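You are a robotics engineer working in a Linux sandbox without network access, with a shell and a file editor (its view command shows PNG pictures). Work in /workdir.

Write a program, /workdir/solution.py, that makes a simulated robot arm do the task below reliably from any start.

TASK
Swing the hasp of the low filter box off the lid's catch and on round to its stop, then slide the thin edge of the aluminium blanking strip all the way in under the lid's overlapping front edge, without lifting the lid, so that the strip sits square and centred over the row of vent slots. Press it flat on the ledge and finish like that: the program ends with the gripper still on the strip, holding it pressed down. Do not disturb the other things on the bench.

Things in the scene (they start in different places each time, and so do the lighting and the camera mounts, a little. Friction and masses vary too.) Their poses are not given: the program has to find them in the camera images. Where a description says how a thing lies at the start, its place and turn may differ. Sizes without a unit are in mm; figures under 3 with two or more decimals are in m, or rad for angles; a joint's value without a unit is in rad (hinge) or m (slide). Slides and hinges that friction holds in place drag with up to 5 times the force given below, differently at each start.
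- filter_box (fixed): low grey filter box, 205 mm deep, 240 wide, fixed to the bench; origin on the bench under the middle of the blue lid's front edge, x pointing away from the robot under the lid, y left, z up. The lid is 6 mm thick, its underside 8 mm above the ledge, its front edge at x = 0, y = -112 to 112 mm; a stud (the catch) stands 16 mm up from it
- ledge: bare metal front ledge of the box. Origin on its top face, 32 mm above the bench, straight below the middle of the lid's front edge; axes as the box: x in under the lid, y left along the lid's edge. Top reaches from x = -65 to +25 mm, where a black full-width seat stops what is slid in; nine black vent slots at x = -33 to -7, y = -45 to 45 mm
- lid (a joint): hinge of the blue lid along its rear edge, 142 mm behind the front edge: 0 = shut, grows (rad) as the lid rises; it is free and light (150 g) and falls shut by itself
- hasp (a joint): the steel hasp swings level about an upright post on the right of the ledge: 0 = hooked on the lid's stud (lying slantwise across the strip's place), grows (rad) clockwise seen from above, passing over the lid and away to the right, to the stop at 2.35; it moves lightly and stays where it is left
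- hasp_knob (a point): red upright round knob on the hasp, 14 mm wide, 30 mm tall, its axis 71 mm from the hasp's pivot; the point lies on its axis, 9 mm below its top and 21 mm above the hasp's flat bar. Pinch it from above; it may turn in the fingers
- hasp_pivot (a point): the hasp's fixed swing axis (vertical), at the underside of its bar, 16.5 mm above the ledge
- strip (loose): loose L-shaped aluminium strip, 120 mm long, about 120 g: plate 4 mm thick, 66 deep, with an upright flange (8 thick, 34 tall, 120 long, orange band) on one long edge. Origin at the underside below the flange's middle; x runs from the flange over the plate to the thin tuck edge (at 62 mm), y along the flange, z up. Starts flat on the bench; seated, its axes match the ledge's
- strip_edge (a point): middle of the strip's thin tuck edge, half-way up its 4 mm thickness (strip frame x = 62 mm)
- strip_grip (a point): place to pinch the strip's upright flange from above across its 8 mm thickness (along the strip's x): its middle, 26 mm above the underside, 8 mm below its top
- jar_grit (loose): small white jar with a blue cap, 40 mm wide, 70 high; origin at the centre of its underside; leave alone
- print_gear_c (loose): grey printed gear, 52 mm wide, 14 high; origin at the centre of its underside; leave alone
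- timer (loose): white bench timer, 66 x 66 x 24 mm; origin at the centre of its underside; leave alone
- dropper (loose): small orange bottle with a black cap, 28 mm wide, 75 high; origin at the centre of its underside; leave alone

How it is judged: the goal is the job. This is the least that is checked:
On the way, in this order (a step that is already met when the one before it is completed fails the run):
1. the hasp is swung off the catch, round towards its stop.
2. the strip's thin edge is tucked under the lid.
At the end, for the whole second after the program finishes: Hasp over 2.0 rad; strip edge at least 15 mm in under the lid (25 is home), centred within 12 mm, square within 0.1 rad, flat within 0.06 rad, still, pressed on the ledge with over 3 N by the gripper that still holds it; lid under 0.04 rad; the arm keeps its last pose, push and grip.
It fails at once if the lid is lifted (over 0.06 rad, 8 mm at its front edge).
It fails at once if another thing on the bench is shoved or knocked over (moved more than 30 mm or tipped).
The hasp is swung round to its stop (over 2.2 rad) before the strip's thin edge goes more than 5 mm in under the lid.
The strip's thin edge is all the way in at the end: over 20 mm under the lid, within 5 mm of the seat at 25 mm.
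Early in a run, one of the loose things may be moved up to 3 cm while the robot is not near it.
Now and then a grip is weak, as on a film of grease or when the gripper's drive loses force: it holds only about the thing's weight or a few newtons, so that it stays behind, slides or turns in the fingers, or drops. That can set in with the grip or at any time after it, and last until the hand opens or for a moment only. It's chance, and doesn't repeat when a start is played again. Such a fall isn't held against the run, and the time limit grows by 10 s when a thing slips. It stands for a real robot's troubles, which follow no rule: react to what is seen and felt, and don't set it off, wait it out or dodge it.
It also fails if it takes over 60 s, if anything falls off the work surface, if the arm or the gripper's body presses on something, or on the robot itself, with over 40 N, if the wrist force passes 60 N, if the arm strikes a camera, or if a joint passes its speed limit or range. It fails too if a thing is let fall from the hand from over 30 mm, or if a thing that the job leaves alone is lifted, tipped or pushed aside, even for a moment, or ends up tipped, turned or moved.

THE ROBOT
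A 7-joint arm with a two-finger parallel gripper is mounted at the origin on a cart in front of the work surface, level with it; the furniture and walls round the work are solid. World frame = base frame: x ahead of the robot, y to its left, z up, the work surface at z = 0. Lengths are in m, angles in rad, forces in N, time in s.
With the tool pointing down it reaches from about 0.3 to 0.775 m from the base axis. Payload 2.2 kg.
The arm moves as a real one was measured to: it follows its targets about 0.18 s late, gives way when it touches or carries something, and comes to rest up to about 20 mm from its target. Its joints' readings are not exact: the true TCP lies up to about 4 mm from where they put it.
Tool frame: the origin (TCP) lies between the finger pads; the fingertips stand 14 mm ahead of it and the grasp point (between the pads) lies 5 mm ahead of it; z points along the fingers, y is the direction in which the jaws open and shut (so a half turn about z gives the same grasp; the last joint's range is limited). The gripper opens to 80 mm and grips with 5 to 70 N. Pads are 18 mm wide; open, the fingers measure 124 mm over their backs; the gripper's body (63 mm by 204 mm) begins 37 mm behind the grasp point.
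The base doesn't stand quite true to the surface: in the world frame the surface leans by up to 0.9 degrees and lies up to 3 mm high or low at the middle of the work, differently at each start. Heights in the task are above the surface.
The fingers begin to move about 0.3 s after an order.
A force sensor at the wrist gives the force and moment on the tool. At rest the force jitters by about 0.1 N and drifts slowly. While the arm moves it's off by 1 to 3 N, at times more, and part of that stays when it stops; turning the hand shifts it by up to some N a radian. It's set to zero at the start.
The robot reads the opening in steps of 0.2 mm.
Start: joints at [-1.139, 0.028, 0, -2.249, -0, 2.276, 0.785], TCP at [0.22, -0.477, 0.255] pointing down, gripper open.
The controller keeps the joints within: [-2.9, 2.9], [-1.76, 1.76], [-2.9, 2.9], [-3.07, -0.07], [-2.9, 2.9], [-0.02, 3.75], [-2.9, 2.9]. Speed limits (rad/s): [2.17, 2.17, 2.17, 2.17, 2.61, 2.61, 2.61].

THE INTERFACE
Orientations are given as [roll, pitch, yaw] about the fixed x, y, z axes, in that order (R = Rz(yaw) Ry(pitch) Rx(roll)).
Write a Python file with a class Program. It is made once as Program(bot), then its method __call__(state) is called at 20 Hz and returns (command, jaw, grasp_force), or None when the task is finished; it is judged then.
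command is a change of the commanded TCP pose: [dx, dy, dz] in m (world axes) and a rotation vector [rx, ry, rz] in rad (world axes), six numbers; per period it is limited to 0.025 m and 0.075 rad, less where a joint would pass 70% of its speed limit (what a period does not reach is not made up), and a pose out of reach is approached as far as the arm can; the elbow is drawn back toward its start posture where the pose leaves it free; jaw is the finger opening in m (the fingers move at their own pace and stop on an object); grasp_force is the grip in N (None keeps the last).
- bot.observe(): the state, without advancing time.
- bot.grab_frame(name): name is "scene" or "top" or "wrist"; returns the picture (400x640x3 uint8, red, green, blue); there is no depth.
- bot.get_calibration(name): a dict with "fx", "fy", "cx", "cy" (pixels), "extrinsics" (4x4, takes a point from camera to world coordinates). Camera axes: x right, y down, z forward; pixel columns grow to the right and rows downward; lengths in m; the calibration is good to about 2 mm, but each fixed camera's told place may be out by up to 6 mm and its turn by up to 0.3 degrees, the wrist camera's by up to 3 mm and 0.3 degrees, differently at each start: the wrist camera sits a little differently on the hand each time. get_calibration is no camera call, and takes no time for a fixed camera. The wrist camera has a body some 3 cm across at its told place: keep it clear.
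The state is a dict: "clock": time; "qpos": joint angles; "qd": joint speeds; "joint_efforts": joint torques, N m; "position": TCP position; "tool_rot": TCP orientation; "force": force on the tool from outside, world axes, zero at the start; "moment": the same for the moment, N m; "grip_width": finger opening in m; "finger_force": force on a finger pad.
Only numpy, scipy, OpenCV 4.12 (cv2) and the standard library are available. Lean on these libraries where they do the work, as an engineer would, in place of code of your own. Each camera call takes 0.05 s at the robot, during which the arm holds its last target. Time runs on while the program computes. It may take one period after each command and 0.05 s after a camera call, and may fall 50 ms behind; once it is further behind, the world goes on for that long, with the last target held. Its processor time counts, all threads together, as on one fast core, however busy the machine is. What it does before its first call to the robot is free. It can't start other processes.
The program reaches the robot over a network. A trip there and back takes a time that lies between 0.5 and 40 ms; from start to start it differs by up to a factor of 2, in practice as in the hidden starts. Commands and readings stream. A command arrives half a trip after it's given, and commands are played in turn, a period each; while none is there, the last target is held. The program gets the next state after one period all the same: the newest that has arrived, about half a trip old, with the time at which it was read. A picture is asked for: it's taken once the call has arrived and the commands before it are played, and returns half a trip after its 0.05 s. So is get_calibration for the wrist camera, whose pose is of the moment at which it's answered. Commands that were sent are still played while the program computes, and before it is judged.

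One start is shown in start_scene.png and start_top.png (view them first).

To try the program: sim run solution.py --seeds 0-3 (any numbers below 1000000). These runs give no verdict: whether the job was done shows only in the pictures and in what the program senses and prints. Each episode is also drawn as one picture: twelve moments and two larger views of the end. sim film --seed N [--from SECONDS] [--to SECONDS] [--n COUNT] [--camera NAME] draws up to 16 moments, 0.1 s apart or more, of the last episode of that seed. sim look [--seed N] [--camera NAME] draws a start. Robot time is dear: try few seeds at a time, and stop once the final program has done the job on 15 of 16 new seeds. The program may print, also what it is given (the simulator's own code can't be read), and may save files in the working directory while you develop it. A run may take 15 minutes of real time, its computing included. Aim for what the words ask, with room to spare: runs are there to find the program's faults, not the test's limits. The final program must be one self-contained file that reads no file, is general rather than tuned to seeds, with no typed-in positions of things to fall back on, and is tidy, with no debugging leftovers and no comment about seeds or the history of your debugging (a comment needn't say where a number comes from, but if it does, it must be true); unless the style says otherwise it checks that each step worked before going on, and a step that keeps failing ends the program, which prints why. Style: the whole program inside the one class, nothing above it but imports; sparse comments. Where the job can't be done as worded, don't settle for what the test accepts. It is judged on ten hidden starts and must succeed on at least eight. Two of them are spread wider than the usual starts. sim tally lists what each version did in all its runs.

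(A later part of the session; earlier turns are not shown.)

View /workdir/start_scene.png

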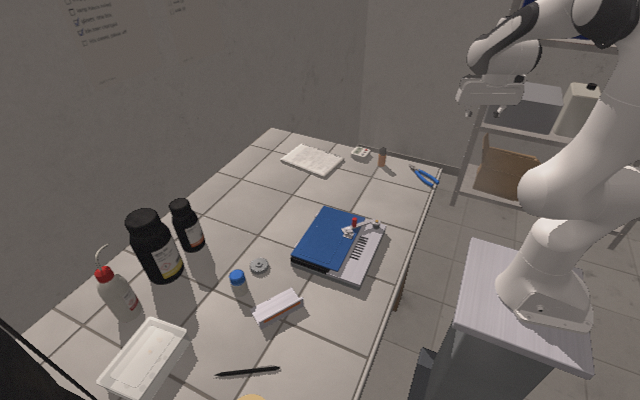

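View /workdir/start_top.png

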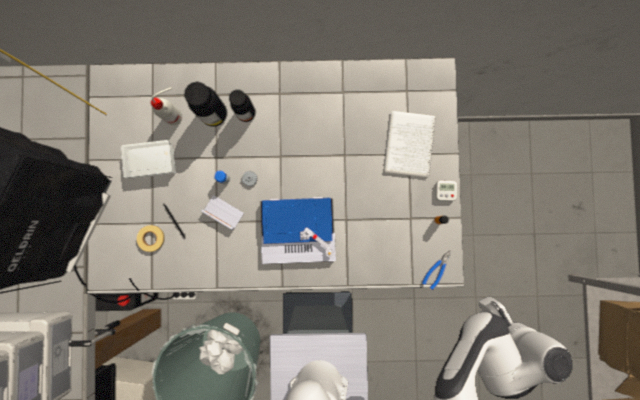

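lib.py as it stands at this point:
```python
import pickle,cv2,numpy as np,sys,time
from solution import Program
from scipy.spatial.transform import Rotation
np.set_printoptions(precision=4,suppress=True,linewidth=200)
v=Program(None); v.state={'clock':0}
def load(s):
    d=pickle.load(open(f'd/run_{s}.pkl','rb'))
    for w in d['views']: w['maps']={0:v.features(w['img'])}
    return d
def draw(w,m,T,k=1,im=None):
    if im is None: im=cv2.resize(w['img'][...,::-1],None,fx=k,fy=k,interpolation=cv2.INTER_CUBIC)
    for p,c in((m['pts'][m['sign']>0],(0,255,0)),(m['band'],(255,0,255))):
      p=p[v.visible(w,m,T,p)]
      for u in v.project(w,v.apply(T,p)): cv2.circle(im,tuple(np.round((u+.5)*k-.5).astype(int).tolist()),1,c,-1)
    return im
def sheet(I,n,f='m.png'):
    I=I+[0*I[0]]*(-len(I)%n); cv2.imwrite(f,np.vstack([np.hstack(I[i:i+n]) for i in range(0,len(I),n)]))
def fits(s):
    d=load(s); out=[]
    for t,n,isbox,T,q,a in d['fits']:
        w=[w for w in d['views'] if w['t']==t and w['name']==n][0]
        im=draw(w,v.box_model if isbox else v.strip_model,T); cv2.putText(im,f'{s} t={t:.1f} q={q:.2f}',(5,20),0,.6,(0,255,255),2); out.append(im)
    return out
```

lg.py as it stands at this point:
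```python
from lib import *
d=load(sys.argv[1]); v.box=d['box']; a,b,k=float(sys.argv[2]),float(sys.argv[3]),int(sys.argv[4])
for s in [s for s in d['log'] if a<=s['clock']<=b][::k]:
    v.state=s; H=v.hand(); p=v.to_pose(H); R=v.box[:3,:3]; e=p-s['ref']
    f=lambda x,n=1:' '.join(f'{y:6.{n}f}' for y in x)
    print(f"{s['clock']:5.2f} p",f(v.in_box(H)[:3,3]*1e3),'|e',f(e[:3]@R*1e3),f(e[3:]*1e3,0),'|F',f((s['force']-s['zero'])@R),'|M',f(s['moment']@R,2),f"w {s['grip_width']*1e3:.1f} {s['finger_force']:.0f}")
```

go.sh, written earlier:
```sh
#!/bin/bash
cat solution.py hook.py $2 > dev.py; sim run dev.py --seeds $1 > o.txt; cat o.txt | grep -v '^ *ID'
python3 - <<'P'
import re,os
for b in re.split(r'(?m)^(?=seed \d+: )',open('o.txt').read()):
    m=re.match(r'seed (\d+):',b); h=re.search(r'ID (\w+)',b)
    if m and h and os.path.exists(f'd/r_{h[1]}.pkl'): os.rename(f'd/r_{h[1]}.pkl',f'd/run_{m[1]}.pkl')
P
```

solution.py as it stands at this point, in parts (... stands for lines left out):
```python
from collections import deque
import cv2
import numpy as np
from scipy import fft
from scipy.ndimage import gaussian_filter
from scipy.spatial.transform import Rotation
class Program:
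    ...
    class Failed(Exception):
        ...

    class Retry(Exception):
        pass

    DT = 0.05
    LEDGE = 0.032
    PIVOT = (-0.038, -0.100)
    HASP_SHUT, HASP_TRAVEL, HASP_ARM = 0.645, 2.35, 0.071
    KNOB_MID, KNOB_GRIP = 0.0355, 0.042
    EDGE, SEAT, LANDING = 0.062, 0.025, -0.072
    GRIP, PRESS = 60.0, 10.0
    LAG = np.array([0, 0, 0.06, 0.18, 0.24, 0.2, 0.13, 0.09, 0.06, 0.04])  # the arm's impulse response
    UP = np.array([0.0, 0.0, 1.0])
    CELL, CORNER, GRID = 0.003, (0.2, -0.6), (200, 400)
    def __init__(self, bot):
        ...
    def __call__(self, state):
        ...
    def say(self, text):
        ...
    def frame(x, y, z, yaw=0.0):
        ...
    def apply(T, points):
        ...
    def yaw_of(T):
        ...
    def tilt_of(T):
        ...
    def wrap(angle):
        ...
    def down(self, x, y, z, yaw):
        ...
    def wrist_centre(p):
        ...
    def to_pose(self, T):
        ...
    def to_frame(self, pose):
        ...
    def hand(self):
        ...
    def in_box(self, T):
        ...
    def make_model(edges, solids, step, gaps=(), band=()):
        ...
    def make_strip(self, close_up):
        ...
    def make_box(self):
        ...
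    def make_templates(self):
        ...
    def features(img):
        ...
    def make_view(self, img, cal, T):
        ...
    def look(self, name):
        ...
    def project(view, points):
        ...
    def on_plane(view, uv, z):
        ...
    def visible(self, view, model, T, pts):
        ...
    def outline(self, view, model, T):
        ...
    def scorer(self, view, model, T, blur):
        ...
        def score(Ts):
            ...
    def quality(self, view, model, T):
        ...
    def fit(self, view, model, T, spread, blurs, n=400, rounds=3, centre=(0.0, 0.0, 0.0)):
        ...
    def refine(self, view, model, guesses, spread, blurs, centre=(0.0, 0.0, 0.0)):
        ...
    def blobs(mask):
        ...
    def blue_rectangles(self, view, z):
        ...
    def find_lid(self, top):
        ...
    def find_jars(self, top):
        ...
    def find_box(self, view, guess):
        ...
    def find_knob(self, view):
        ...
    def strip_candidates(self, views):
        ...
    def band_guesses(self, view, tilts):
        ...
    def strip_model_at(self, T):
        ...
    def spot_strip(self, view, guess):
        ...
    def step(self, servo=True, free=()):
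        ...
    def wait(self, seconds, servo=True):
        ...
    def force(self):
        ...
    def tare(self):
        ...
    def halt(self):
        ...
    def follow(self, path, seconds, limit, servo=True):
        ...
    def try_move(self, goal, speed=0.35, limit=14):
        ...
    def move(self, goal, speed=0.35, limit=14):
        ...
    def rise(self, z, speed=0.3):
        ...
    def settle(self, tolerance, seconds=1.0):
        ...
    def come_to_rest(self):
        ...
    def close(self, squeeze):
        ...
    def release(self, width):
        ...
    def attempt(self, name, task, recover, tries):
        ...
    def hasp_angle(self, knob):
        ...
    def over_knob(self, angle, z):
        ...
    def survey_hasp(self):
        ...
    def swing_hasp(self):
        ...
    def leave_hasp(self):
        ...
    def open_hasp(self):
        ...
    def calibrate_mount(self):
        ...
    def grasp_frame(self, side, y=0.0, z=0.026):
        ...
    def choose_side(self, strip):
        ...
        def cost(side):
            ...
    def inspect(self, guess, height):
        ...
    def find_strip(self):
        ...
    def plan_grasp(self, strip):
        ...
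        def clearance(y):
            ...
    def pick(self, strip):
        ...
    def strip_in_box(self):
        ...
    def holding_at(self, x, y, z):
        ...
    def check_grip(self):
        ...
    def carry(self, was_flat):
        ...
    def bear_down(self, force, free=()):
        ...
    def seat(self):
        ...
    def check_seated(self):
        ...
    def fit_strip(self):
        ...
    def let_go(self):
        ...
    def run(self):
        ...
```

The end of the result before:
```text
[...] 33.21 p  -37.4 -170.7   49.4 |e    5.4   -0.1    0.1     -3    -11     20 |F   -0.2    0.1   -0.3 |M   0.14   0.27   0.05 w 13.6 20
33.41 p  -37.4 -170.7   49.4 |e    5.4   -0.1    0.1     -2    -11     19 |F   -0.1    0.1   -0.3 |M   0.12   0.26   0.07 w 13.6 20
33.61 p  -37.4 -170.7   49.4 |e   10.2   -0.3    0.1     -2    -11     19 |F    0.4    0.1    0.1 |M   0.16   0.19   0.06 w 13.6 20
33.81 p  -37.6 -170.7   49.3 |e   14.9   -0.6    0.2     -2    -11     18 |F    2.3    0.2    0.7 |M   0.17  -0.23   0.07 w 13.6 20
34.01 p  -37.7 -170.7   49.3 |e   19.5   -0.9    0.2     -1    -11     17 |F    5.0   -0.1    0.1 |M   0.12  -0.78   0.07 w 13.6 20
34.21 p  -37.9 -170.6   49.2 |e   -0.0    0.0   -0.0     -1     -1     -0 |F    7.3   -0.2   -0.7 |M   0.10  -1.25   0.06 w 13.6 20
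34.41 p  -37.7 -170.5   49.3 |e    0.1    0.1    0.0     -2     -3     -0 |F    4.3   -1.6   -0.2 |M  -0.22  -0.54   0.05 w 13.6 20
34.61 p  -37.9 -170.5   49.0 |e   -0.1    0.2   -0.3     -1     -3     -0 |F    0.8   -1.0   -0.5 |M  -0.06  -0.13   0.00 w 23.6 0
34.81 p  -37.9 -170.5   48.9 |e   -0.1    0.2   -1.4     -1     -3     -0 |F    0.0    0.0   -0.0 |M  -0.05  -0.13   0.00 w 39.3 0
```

```bash
cd /workdir; cat > t5.py <<'E'
from lib import *
d=load(sys.argv[1]); out=[]
F=[f for f in d['fits'] if f[2]]
for z in (.0205,.0505):
 for t,n,isbox,T,q,a in F[1:4:2]:
    w=[w for w in d['views'] if w['t']==t and w['name']==n][0]
    c=.00025; H=w['P']@T@np.array([[0,-c,.07],[-c,0,0.0],[0,0,z],[0,0,1]])
    im=cv2.warpPerspective(w['img'][...,::-1],H,(900,560),flags=cv2.INTER_CUBIC|cv2.WARP_INVERSE_MAP)
    im=cv2.convertScaleAbs(im,alpha=1.5)
    for x in range(0,900,40): im[::4,x]=(0,255,0)
    for y in range(0,560,40): im[y,::4]=(0,255,0)
    out.append(im)
sheet(out,2)
E
python3 t5.py 0
```

View /workdir/m.png

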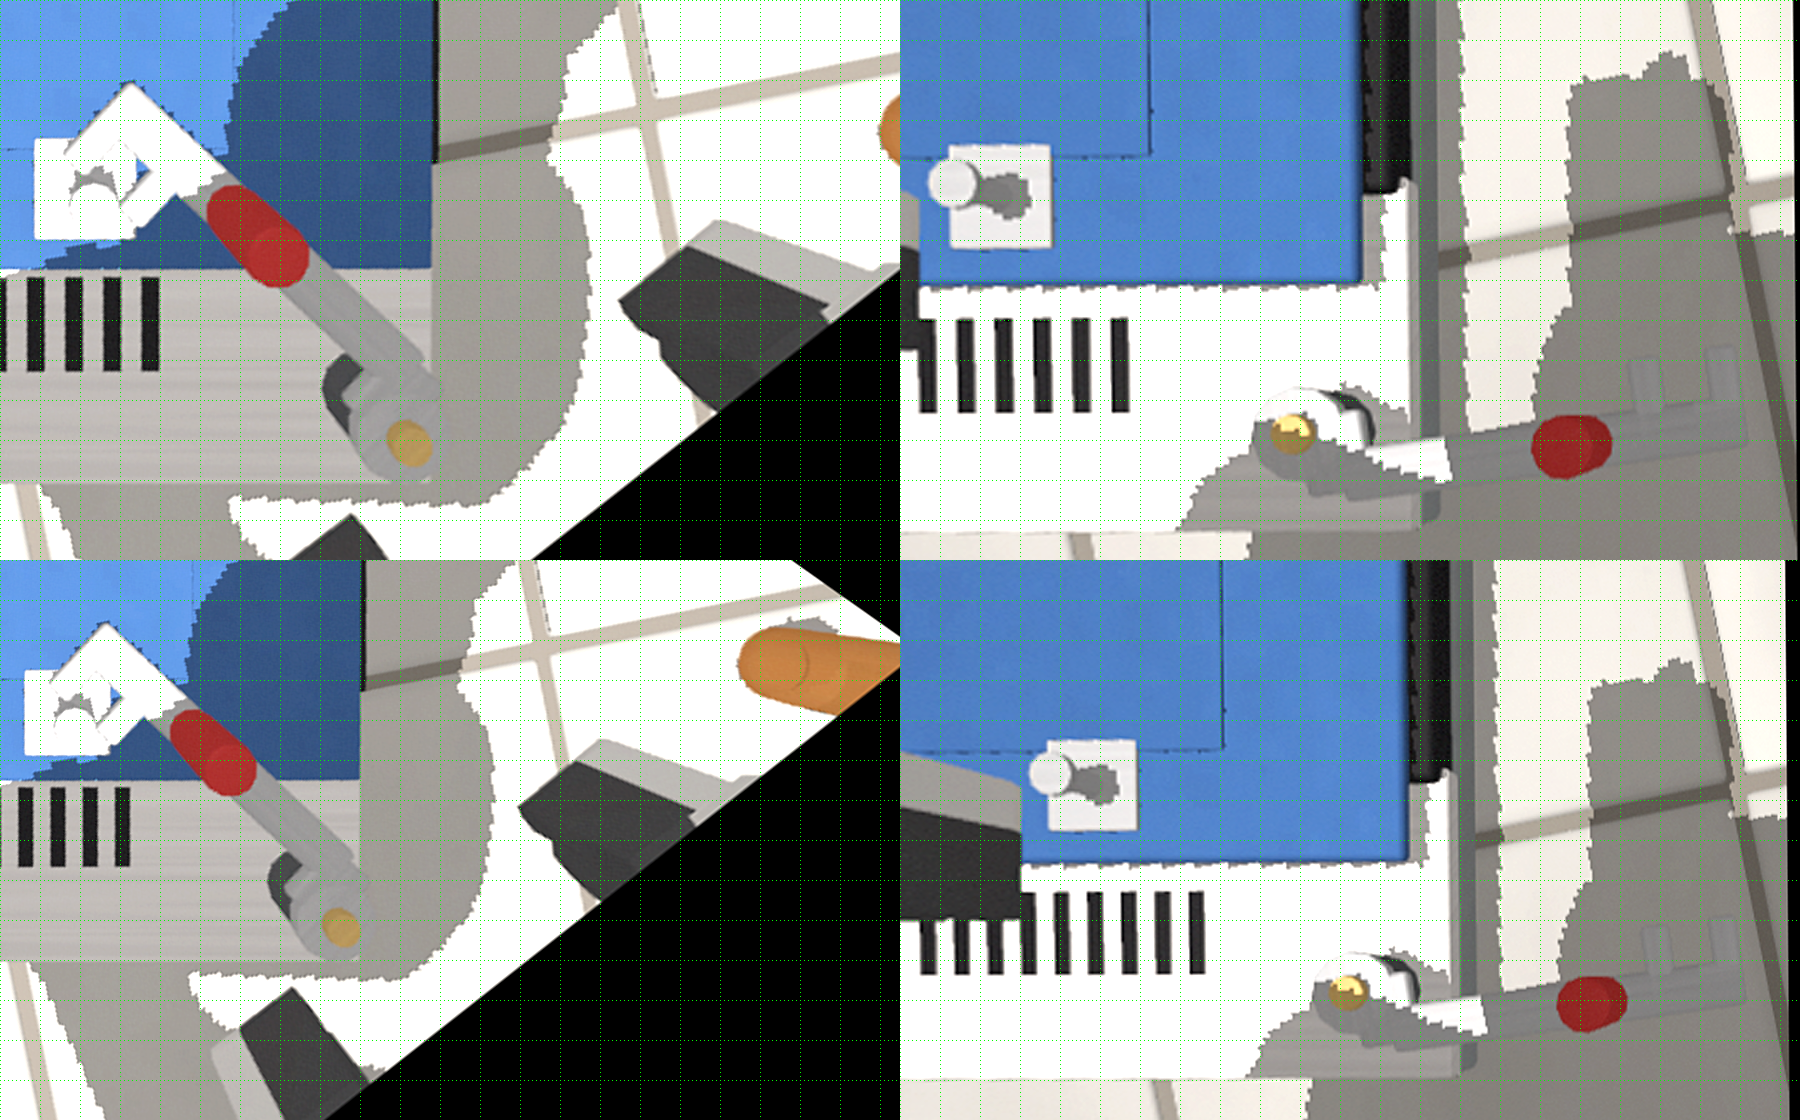

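```bash
cd /workdir; sed -i 's/0.645, 2.35, 0.071/0.74, 2.35, 0.071/' solution.py; ./go.sh 1,20,39; python3 lg.py 1 17 35 4; python3 -c "
from lib import *
sheet([cv2.resize(i,None,fx=.62,fy=.62,interpolation=cv2.INTER_AREA) for s in (1,20,39) for i in fits(s)[1:2]+fits(s)[3:]],5)"
```

View /workdir/m.png

```text
seed 1: ran (51.24 s, 0.99 s of it while the program computed)
  peaks (forces smoothed over 0.04 s; joint_speed as a share of its limit): {'wrist_N': 19.54, 'joint_speed': 0.58}
  printed:
      3.5 s  box at [ 0.565 -0.046  0.03 ], turned 0.15, fit 0.71
      3.5 s  hasp at 0.04 rad
     12.8 s  box at [ 0.569 -0.045  0.028], turned 0.15, fit 0.63
     12.8 s  hasp at 2.36 rad
     16.1 s  strip at [ 0.615  0.354 -0.005], turned -1.54, tilted 0.03, fit 0.81
     20.5 s  grip [ 0.0017 -0.0026  0.0008] [ 0.039 -0.02   0.014] fit 0.73
     20.5 s  fitting the strip: the strip has slipped in the fingers
     25.0 s  strip at [ 0.618  0.35  -0.003], turned -1.54, tilted 0.03, fit 0.80
     30.9 s  grip [ 0.0015 -0.0043  0.0001] [ 0.033 -0.018  0.011] fit 0.75
     33.0 s  grip [ 0.0009 -0.0037  0.0013] [ 0.03  -0.009  0.001] fit 0.72
     36.8 s  grip [ 0.0015 -0.004  -0.0002] [ 0.042 -0.025  0.01 ] fit 0.68
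     36.8 s  fitting the strip: the strip has slipped in the fingers
     40.2 s  strip at [ 0.497 -0.063  0.033], turned 0.14, tilted 0.03, fit 0.76
     49.5 s  grip [ 0.0014  0.0024 -0.0049] [ 0.018 -0.019  0.012] fit 0.70
     49.9 s  edge 24.0 mm in, -0.7 mm off centre, turned 0.001, tilted 0.007, pressed with 9.1 N
     49.9 s  done
seed 20: ran (72.13 s, 1.43 s of it while the program computed)
  peaks (forces smoothed over 0.04 s; joint_speed as a share of its limit): {'wrist_N': 18.75, 'joint_speed': 0.52}
  printed:
      3.4 s  box at [ 0.465 -0.076  0.031], turned -0.02, fit 0.76
      3.4 s  hasp at 0.05 rad
     13.6 s  box at [ 0.465 -0.077  0.03 ], turned -0.02, fit 0.67
     13.6 s  hasp at 2.34 rad
     16.9 s  strip at [ 0.486  0.14  -0.002], turned 1.95, tilted 0.02, fit 0.78
     21.3 s  grip [-0.0013 -0.0016  0.0011] [-0.018  0.016  0.002] fit 0.66
     23.7 s  grip [-0.0019 -0.0001 -0.0083] [-0.066 -0.007  0.004] fit 0.63
     23.7 s  fitting the strip: the strip has slipped in the fingers
     27.9 s  strip at [ 0.425  0.121 -0.003], turned 0.01, tilted 0.02, fit 0.82
     32.7 s  grip [-0.0016  0.0058 -0.0062] [ 0.008 -0.018 -0.001] fit 0.64
     33.2 s  grip [-0.0016  0.0058 -0.0072] [-0.001 -0.021  0.   ] fit 0.65
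     33.2 s  fitting the strip: the strip has slipped in the fingers
     40.2 s  strip at [ 0.425  0.118 -0.003], turned -0.02, tilted 0.02, fit 0.81
     44.1 s  fitting the strip: the strip has left the fingers
     46.6 s  strip at [ 0.432  0.118 -0.003], turned -0.03, tilted 0.02, fit 0.79
     51.4 s  grip [ 0.0012  0.0041 -0.0001] [ 0.006 -0.007  0.001] fit 0.66
     52.0 s  grip [0.0011 0.0039 0.0001] [-0.    -0.008 -0.001] fit 0.67
     55.0 s  grip [ 0.0012  0.0046 -0.0002] [ 0.011 -0.006  0.001] fit 0.66
     59.7 s  fitting the strip: the fingers are sliding down the flange
     62.2 s  strip at [ 0.427 -0.077  0.031], turned -0.02, tilted 0.02, fit 0.77
     70.4 s  grip [ 0.0018  0.0043 -0.0052] [ 0.029 -0.014  0.01 ] fit 0.65
     70.8 s  edge 23.6 mm in, -1.0 mm off centre, turned 0.001, tilted 0.003, pressed with 9.6 N
     70.8 s  done
seed 39: ran (17.47 s, 0.51 s of it while the program computed)
  peaks (forces smoothed over 0.04 s; joint_speed as a share of its limit): {'wrist_N': 8.01, 'joint_speed': 0.39}
  printed:
      3.6 s  box at [0.487 0.065 0.03 ], turned -0.11, fit 0.74
      3.6 s  hasp at 0.07 rad
     13.2 s  box at [0.485 0.064 0.029], turned -0.11, fit 0.72
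     13.2 s  hasp at 2.34 rad
     16.0 s  strip at [0.606 0.271 0.   ], turned -2.35, tilted 0.01, fit 0.80
    Stopped at 16.0 s: the jar leaves no room for the gripper over the strip
seed 1 drawn, picture: /workdir/pics/film_46_1.png
seed 20 drawn, picture: /workdir/pics/film_46_20.png
seed 39 drawn, picture: /workdir/pics/film_46_39.png
3 run
17.01 p   93.0  379.1   54.2 |e  -14.2  -10.3   21.8     -3      6     25 |F    0.7    0.1   -0.7 |M   0.06  -0.07   0.07 w 30.0 0
17.21 p  104.0  384.9   32.2 |e   -3.3   -4.4   -0.3     -2      8     15 |F    0.2    0.6   -1.6 |M   0.03  -0.09   0.08 w 30.0 0
17.41 p  110.8  389.3   34.2 |e    3.6   -0.0    2.4      4     -5      6 |F   -0.1   -0.2    1.1 |M   0.02  -0.09   0.08 w 30.0 0
17.61 p  111.2  391.6   35.1 |e    3.9    2.3   10.1      5     -7      3 |F   -0.4    0.3    0.9 |M   0.03  -0.05   0.08 w 30.0 0
17.81 p  109.8  390.0   29.9 |e    2.6    0.7   17.1      0     -2     -1 |F    0.0    0.2    1.1 |M   0.04  -0.07   0.08 w 30.0 0
18.01 p  106.8  388.2   17.1 |e   -0.5   -1.1   13.0     -6      9     -4 |F   -0.4   -0.0    0.1 |M   0.02  -0.05   0.08 w 30.0 0
18.21 p  106.2  389.2    5.0 |e   -1.0   -0.1    2.5     -2      3     -4 |F   -0.0   -0.2    0.1 |M   0.04  -0.07   0.07 w 30.0 0
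18.41 p  106.0  389.4    1.5 |e   -1.2    0.1   -1.0     -2      1     -5 |F   -0.2   -0.4    0.7 |M   0.02  -0.05   0.07 w 30.0 0
18.61 p  106.4  389.0    1.6 |e   -0.8   -0.4   -0.9     -1      1     -7 |F   -0.2   -0.1    0.3 |M   0.03  -0.06   0.07 w 30.0 0
18.81 p  106.8  389.1    1.9 |e   -0.4   -0.2   -0.6     -1     -0     -8 |F   -0.1   -0.3    0.2 |M   0.03  -0.06   0.07 w 28.4 0
19.01 p  106.9  389.7    2.2 |e   -0.3    0.4   -0.3     -1     -1     -9 |F   -0.3    0.2    0.1 |M   0.21  -0.05   0.07 w 10.2 1
19.21 p  106.9  389.8    2.2 |e   -0.3    0.5   -0.6     -2     -1    -10 |F    0.1    0.0   -0.0 |M  -0.04  -0.01   0.07 w 7.7 60
19.41 p  107.0  389.8    2.2 |e   -0.0    0.5   -7.9     -2     -2    -10 |F   -0.1   -0.1   -0.4 |M  -0.03   0.05   0.05 w 7.7 60
19.61 p  108.0  389.9    3.7 |e    1.6    0.7  -27.7      1     -3     -6 |F   -0.1    0.1   -2.1 |M   0.02  -0.04   0.07 w 7.7 60
19.81 p  112.0  391.1   18.6 |e    6.5    2.1  -41.7      8    -14     -3 |F    1.0   -0.4   -1.8 |M   0.05  -0.07   0.08 w 7.7 60
20.01 p  113.0  391.5   50.2 |e    8.2    2.6  -34.3      4     -8     -2 |F   -0.0    0.1   -0.5 |M   0.04  -0.06   0.08 w 7.7 60
20.21 p  110.9  391.3   80.7 |e    6.3    2.5  -14.5      2     -4     -1 |F    0.1    0.9    0.7 |M   0.03  -0.06   0.08 w 7.7 60
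20.41 p  106.2  389.8   94.7 |e    1.7    1.0   -1.5      1     -3     -0 |F    0.1    0.3   -0.2 |M   0.03  -0.04   0.08 w 7.7 60
20.73 p  102.4  387.5   93.1 |e   -1.9   -1.4   -1.8     -3      5     -0 |F   -0.3   -0.2    0.2 |M   0.05  -0.06   0.07 w 7.7 60
20.93 p  102.9  386.6   92.6 |e   -1.6   -2.4    3.5     -9      1      0 |F   -0.1   -0.2   -0.2 |M   0.05  -0.07   0.08 w 7.7 60
21.13 p  103.1  388.2   90.5 |e   -1.8   -0.8   14.6     -6     -1      1 |F   -0.2    0.3    0.0 |M   0.07  -0.06   0.07 w 7.7 60
21.33 p  103.2  388.5   79.5 |e   -2.1   -0.6   19.4     -3     -1     -2 |F    0.1    0.3    0.3 |M   0.06  -0.07   0.08 w 7.7 60
21.53 p  102.8  387.9   61.3 |e   -3.0   -1.3   17.1     -2      1     -3 |F   -0.2    0.4    0.2 |M   0.05  -0.08   0.08 w 7.7 60
21.73 p  102.7  387.9   45.0 |e   -3.6   -1.4   16.7     -2      2     -3 |F   -0.2   -0.3    0.5 |M   0.06  -0.07   0.07 w 7.7 60
21.93 p  104.6  388.6   31.4 |e   -2.2   -0.8   18.3     -0      1     -3 |F   -0.1    0.2   -0.3 |M   0.06  -0.08   0.07 w 7.7 60
22.13 p  106.0  389.1   16.5 |e   -1.0   -0.3   13.2      0      1     -4 |F    0.2    0.2   -0.6 |M   0.05  -0.07   0.06 w 7.7 60
22.33 p  106.7  389.4    3.9 |e   -0.5   -0.1    3.1      0      1     -4 |F   -0.1    0.1    0.0 |M   0.05  -0.08   0.07 w 7.7 60
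22.53 p  108.0  389.6    2.8 |e    0.0    0.0    0.0      0      0      0 |F   -0.0    0.3    0.6 |M   0.08  -0.10   0.09 w 7.7 60
22.73 p  107.7  389.0    2.1 |e   -0.3   -0.7   -0.7     -5     -2      1 |F   -0.1    0.6    3.5 |M   0.13   0.08   0.05 w 7.9 20
22.93 p  107.8  388.6    1.8 |e   -0.2   -1.1   -1.0     -7     -2      2 |F    0.1    0.5    1.7 |M   0.04  -0.05   0.08 w 13.4 0
23.13 p  108.0  387.7    1.6 |e    0.1   -2.0   -2.3     -8     -2      1 |F   -0.2   -0.0   -0.1 |M   0.04  -0.06   0.09 w 29.1 0
23.33 p  107.9  388.1    1.6 |e    0.4   -1.4  -21.2     -7     -1     -1 |F   -0.2   -0.1    0.0 |M   0.04  -0.06   0.08 w 30.0 0
23.53 p  110.5  389.9    9.7 |e    3.6    0.5  -32.1      0    -10     -2 |F    0.1   -0.4   -1.3 |M   0.04  -0.03   0.08 w 30.0 0
23.73 p  113.6  391.4   33.6 |e    6.8    2.0   -9.2      5    -16     -3 |F   -0.2   -0.3    0.2 |M   0.04  -0.06   0.07 w 30.0 0
23.93 p  109.5  390.0   44.3 |e    3.6    3.7   -5.8     -1     -4     -5 |F    0.0   -0.0   -0.2 |M   0.03  -0.03   0.08 w 30.0 0
24.13 p  105.1  388.2   44.0 |e    3.5   17.0  -40.6     -9     12     -6 |F   -0.6    0.3   -1.1 |M   0.05   0.01   0.08 w 30.0 0
24.33 p  106.3  380.5   67.5 |e    9.5   26.6  -56.8     -8      8     -3 |F    0.3   -1.1   -0.6 |M   0.06  -0.04   0.10 w 30.0 0
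24.53 p  104.6  360.5  114.4 |e    9.4   12.4  -23.1     -2      1     -3 |F    0.6   -0.2    0.3 |M  -0.02  -0.04   0.09 w 30.0 0
24.73 p   96.0  347.7  141.3 |e    0.9   -0.4    3.7      1      1     -3 |F    0.1   -0.3    1.2 |M  -0.05  -0.02   0.06 w 30.0 0
24.93 p   88.3  345.5  137.7 |e   -6.8   -2.6    0.1     -6     14     -1 |F   -0.1    0.1   -0.6 |M  -0.00   0.00   0.07 w 30.0 0
25.30 p   87.4  345.2  135.4 |e   -8.1   -3.9    0.7     -7     16     -1 |F    0.1    0.2    0.7 |M   0.01  -0.02   0.08 w 30.0 0
25.50 p   89.4  346.3  135.8 |e   -9.9  -12.3   27.8      0     -1     -0 |F   -0.1   -0.2    0.6 |M   0.00  -0.04   0.07 w 30.0 0
25.70 p   91.4  352.8  121.0 |e  -14.2  -21.7   57.3      5    -12      8 |F    0.5   -0.7    0.8 |M  -0.00  -0.02   0.08 w 30.0 0
25.90 p   97.0  367.4   79.0 |e  -12.3  -16.6   41.9      3     -5     23 |F    0.7    0.9   -0.7 |M   0.04  -0.05   0.08 w 30.0 0
26.10 p  104.0  380.0   39.0 |e   -5.7   -5.0    4.8      0      3     17 |F    0.9    0.5   -1.4 |M   0.06  -0.06   0.08 w 30.0 0
26.30 p  111.5  385.5   30.2 |e    1.8    0.5   -4.0      4     -3      6 |F    0.2   -0.2   -0.5 |M   0.04  -0.07   0.06 w 30.0 0
26.50 p  116.2  387.3   35.5 |e    6.5    2.3    1.4     10    -14      3 |F   -0.0   -0.0    0.2 |M   0.04  -0.08   0.08 w 30.0 0
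26.70 p  115.0  386.8   35.0 |e    5.2    1.8    0.8      7     -8      1 |F   -0.4   -0.1    0.3 |M   0.01  -0.06   0.07 w 30.0 0
26.90 p  113.9  386.4   34.4 |e    4.1    1.4    0.2      4     -3      0 |F   -0.2   -0.1    0.6 |M   0.02  -0.06   0.08 w 30.0 0
27.10 p  112.7  386.0   33.1 |e    3.0    1.0   -1.0      3     -1     -0 |F   -0.2   -0.3    0.3 |M   0.03  -0.06   0.08 w 30.0 0
27.30 p  111.5  385.8   32.1 |e    1.7    0.8   -1.3      1      2     -0 |F    0.0    0.2   -0.3 |M   0.03  -0.07   0.08 w 30.0 0
27.50 p  110.5  385.7   33.2 |e    0.8    0.6    6.6      1      2     -0 |F   -0.1    0.1   -0.0 |M   0.03  -0.06   0.07 w 30.0 0
27.70 p  108.1  384.8   30.9 |e   -1.6   -0.3   16.5     -2      7     -0 |F    0.3    0.1    0.4 |M   0.04  -0.09   0.07 w 30.0 0
27.90 p  105.1  383.6   23.7 |e   -4.7   -1.4   17.9     -4     12     -1 |F    0.1    0.1   -0.1 |M   0.04  -0.06   0.08 w 30.0 0
28.10 p  105.1  383.6   10.6 |e   -4.6   -1.4    6.4     -1      6     -1 |F    0.5    0.4    0.0 |M   0.03  -0.08   0.08 w 30.0 0
28.30 p  104.4  383.3    2.6 |e   -5.3   -1.7   -1.6     -1      6     -1 |F   -0.0   -0.2   -0.6 |M   0.02  -0.04   0.07 w 30.0 0
28.50 p  107.9  384.6    5.6 |e   -1.8   -0.4    1.5      3     -1     -1 |F    0.4   -0.2    0.4 |M   0.02  -0.06   0.07 w 30.0 0
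28.70 p  109.9  385.5    7.0 |e    0.2    0.4    2.8      6     -5     -1 |F   -0.2   -0.1   -0.2 |M   0.03  -0.05   0.07 w 30.0 0
28.90 p  109.3  385.2    3.3 |e   -0.4    0.1   -0.8      3     -2     -1 |F   -0.1    0.1   -0.1 |M   0.03  -0.05   0.07 w 30.0 0
29.10 p  109.9  385.3    2.5 |e    0.2    0.3   -1.6      3     -3     -1 |F    0.1    0.3   -0.4 |M   0.02  -0.04   0.07 w 30.0 0
29.30 p  111.1  385.7    3.8 |e    1.4    0.7   -0.3      4     -6     -0 |F   -0.1    0.3   -0.0 |M   0.03  -0.06   0.08 w 15.2 0
29.50 p  111.4  385.8    4.1 |e    1.6    0.8   -0.1      4     -7     -1 |F    0.2   -0.0   -0.4 |M  -0.11   0.04   0.05 w 7.7 60
29.70 p  111.2  385.8    4.1 |e    1.6    0.8   -4.6      4     -6     -1 |F    0.8    0.2   -0.4 |M  -0.04  -0.14   0.09 w 7.7 60
29.90 p  110.9  385.6    4.4 |e    1.8    0.7  -21.8      2     -3     -1 |F    0.3   -0.1   -2.1 |M   0.03  -0.08   0.09 w 7.7 60
30.10 p  111.4  385.8   11.9 |e    3.1    1.1  -42.1     -0      1     -1 |F   -0.2    0.3   -2.5 |M   0.04  -0.06   0.08 w 7.7 60
30.30 p  114.3  387.0   40.6 |e    6.8    2.5  -39.5      1     -2     -0 |F    0.6    0.3   -0.6 |M   0.05  -0.08   0.08 w 7.7 60
30.50 p  114.7  387.4   74.0 |e    7.6    2.9  -20.2      2     -3     -0 |F    0.8   -0.3    0.1 |M   0.03  -0.08   0.08 w 7.7 60
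30.70 p  110.0  385.7   92.2 |e    3.0    1.2   -4.3      0     -1      0 |F   -0.3    0.0   -0.1 |M   0.04  -0.06   0.08 w 7.7 60
31.02 p  105.1  383.8   93.3 |e   -1.7   -0.4   -3.2     -4      5     -3 |F    0.2   -0.1   -0.9 |M   0.04  -0.07   0.07 w 7.7 60
31.23 p  104.9  383.8   93.4 |e    4.3    6.9   -2.9     -4      5    -70 |F    0.2    0.1   -0.4 |M   0.05  -0.09   0.07 w 7.7 60
31.43 p  102.3  382.0   95.3 |e   19.0   25.9   -0.4     -6      7   -231 |F   -0.1    0.8    0.8 |M   0.14  -0.11   0.06 w 7.7 60
31.62 p   92.2  363.8   94.9 |e   32.1   35.6    0.1    -10      3   -326 |F    0.4    0.9   -1.5 |M   0.13  -0.12   0.08 w 7.7 60
31.82 p   73.3  332.7   93.3 |e   36.8   32.7   -0.6     -1      4   -350 |F   -0.5    1.1    0.6 |M   0.03  -0.10   0.10 w 7.7 60
32.02 p   46.8  304.8   94.0 |e   33.9   33.0    0.9      2      7   -353 |F   -1.7    0.9   -0.5 |M   0.01  -0.06   0.10 w 7.7 60
32.23 p   18.7  280.3   94.5 |e   29.3   36.7    2.2      1      6   -351 |F   -2.4    1.5   -0.3 |M   0.07  -0.02   0.10 w 7.7 60
32.42 p   -6.2  251.2   93.1 |e   25.8   33.4    1.7      2      5   -327 |F   -1.8    2.5   -0.7 |M   0.02  -0.02   0.10 w 7.7 60
32.62 p  -28.5  221.8   91.6 |e   15.4   18.1    0.6      2      5   -216 |F   -2.1    0.7    0.0 |M  -0.06   0.01   0.09 w 7.7 60
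32.83 p  -45.2  204.8   91.9 |e    0.7    3.4    0.9     -1      3    -85 |F   -2.1    0.2   -0.1 |M  -0.08   0.05   0.10 w 7.7 60
33.15 p  -50.6  203.0   93.1 |e   -4.7    2.0    2.2     -2     -1    -11 |F    0.1    0.1   -0.6 |M  -0.02   0.00   0.07 w 7.7 60
33.35 p  -50.5  202.7   93.1 |e   -3.3   12.6    3.7     -2     -2     -2 |F   -0.0    0.3   -0.4 |M   0.03   0.02   0.08 w 7.7 60
33.55 p  -49.3  194.5   92.8 |e    1.6   35.2    7.7     -5     -3      1 |F   -0.3    1.3   -0.5 |M   0.09   0.02   0.08 w 7.7 60
33.75 p  -49.3  167.3   89.4 |e    6.7   49.9   10.3     -9     -5      6 |F    0.4    0.6   -0.4 |M   0.09  -0.01   0.08 w 7.7 60
33.95 p  -54.8  123.9   82.3 |e    6.3   49.0    9.1     -4     -0      2 |F    0.0   -1.3   -0.9 |M  -0.01   0.02   0.08 w 7.7 60
34.15 p  -61.3   79.5   75.8 |e    4.7   45.3    8.3     -1      1     -0 |F   -0.1   -0.3   -0.2 |M  -0.01   0.02   0.08 w 7.7 60
34.35 p  -67.4   39.4   69.8 |e    1.8   31.2    5.9     -0      0      0 |F    0.3   -1.1   -0.3 |M  -0.06   0.01   0.07 w 7.7 60
34.55 p  -73.8   10.6   64.2 |e   -3.8    9.1    1.3      0      1     -1 |F    0.3   -0.4    0.2 |M  -0.11   0.03   0.08 w 7.7 60
34.75 p  -74.9    2.8   62.4 |e   -4.9    1.2   -0.6     -0      1     -0 |F   -0.1    0.4   -0.4 |M   0.03   0.03   0.08 w 7.7 60
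34.95 p  -71.0    1.9   63.7 |e   -1.0    0.3    1.5     -1     -5     -0 |F    0.2   -0.2    0.3 |M  -0.00   0.01   0.07 w 7.7 60
```

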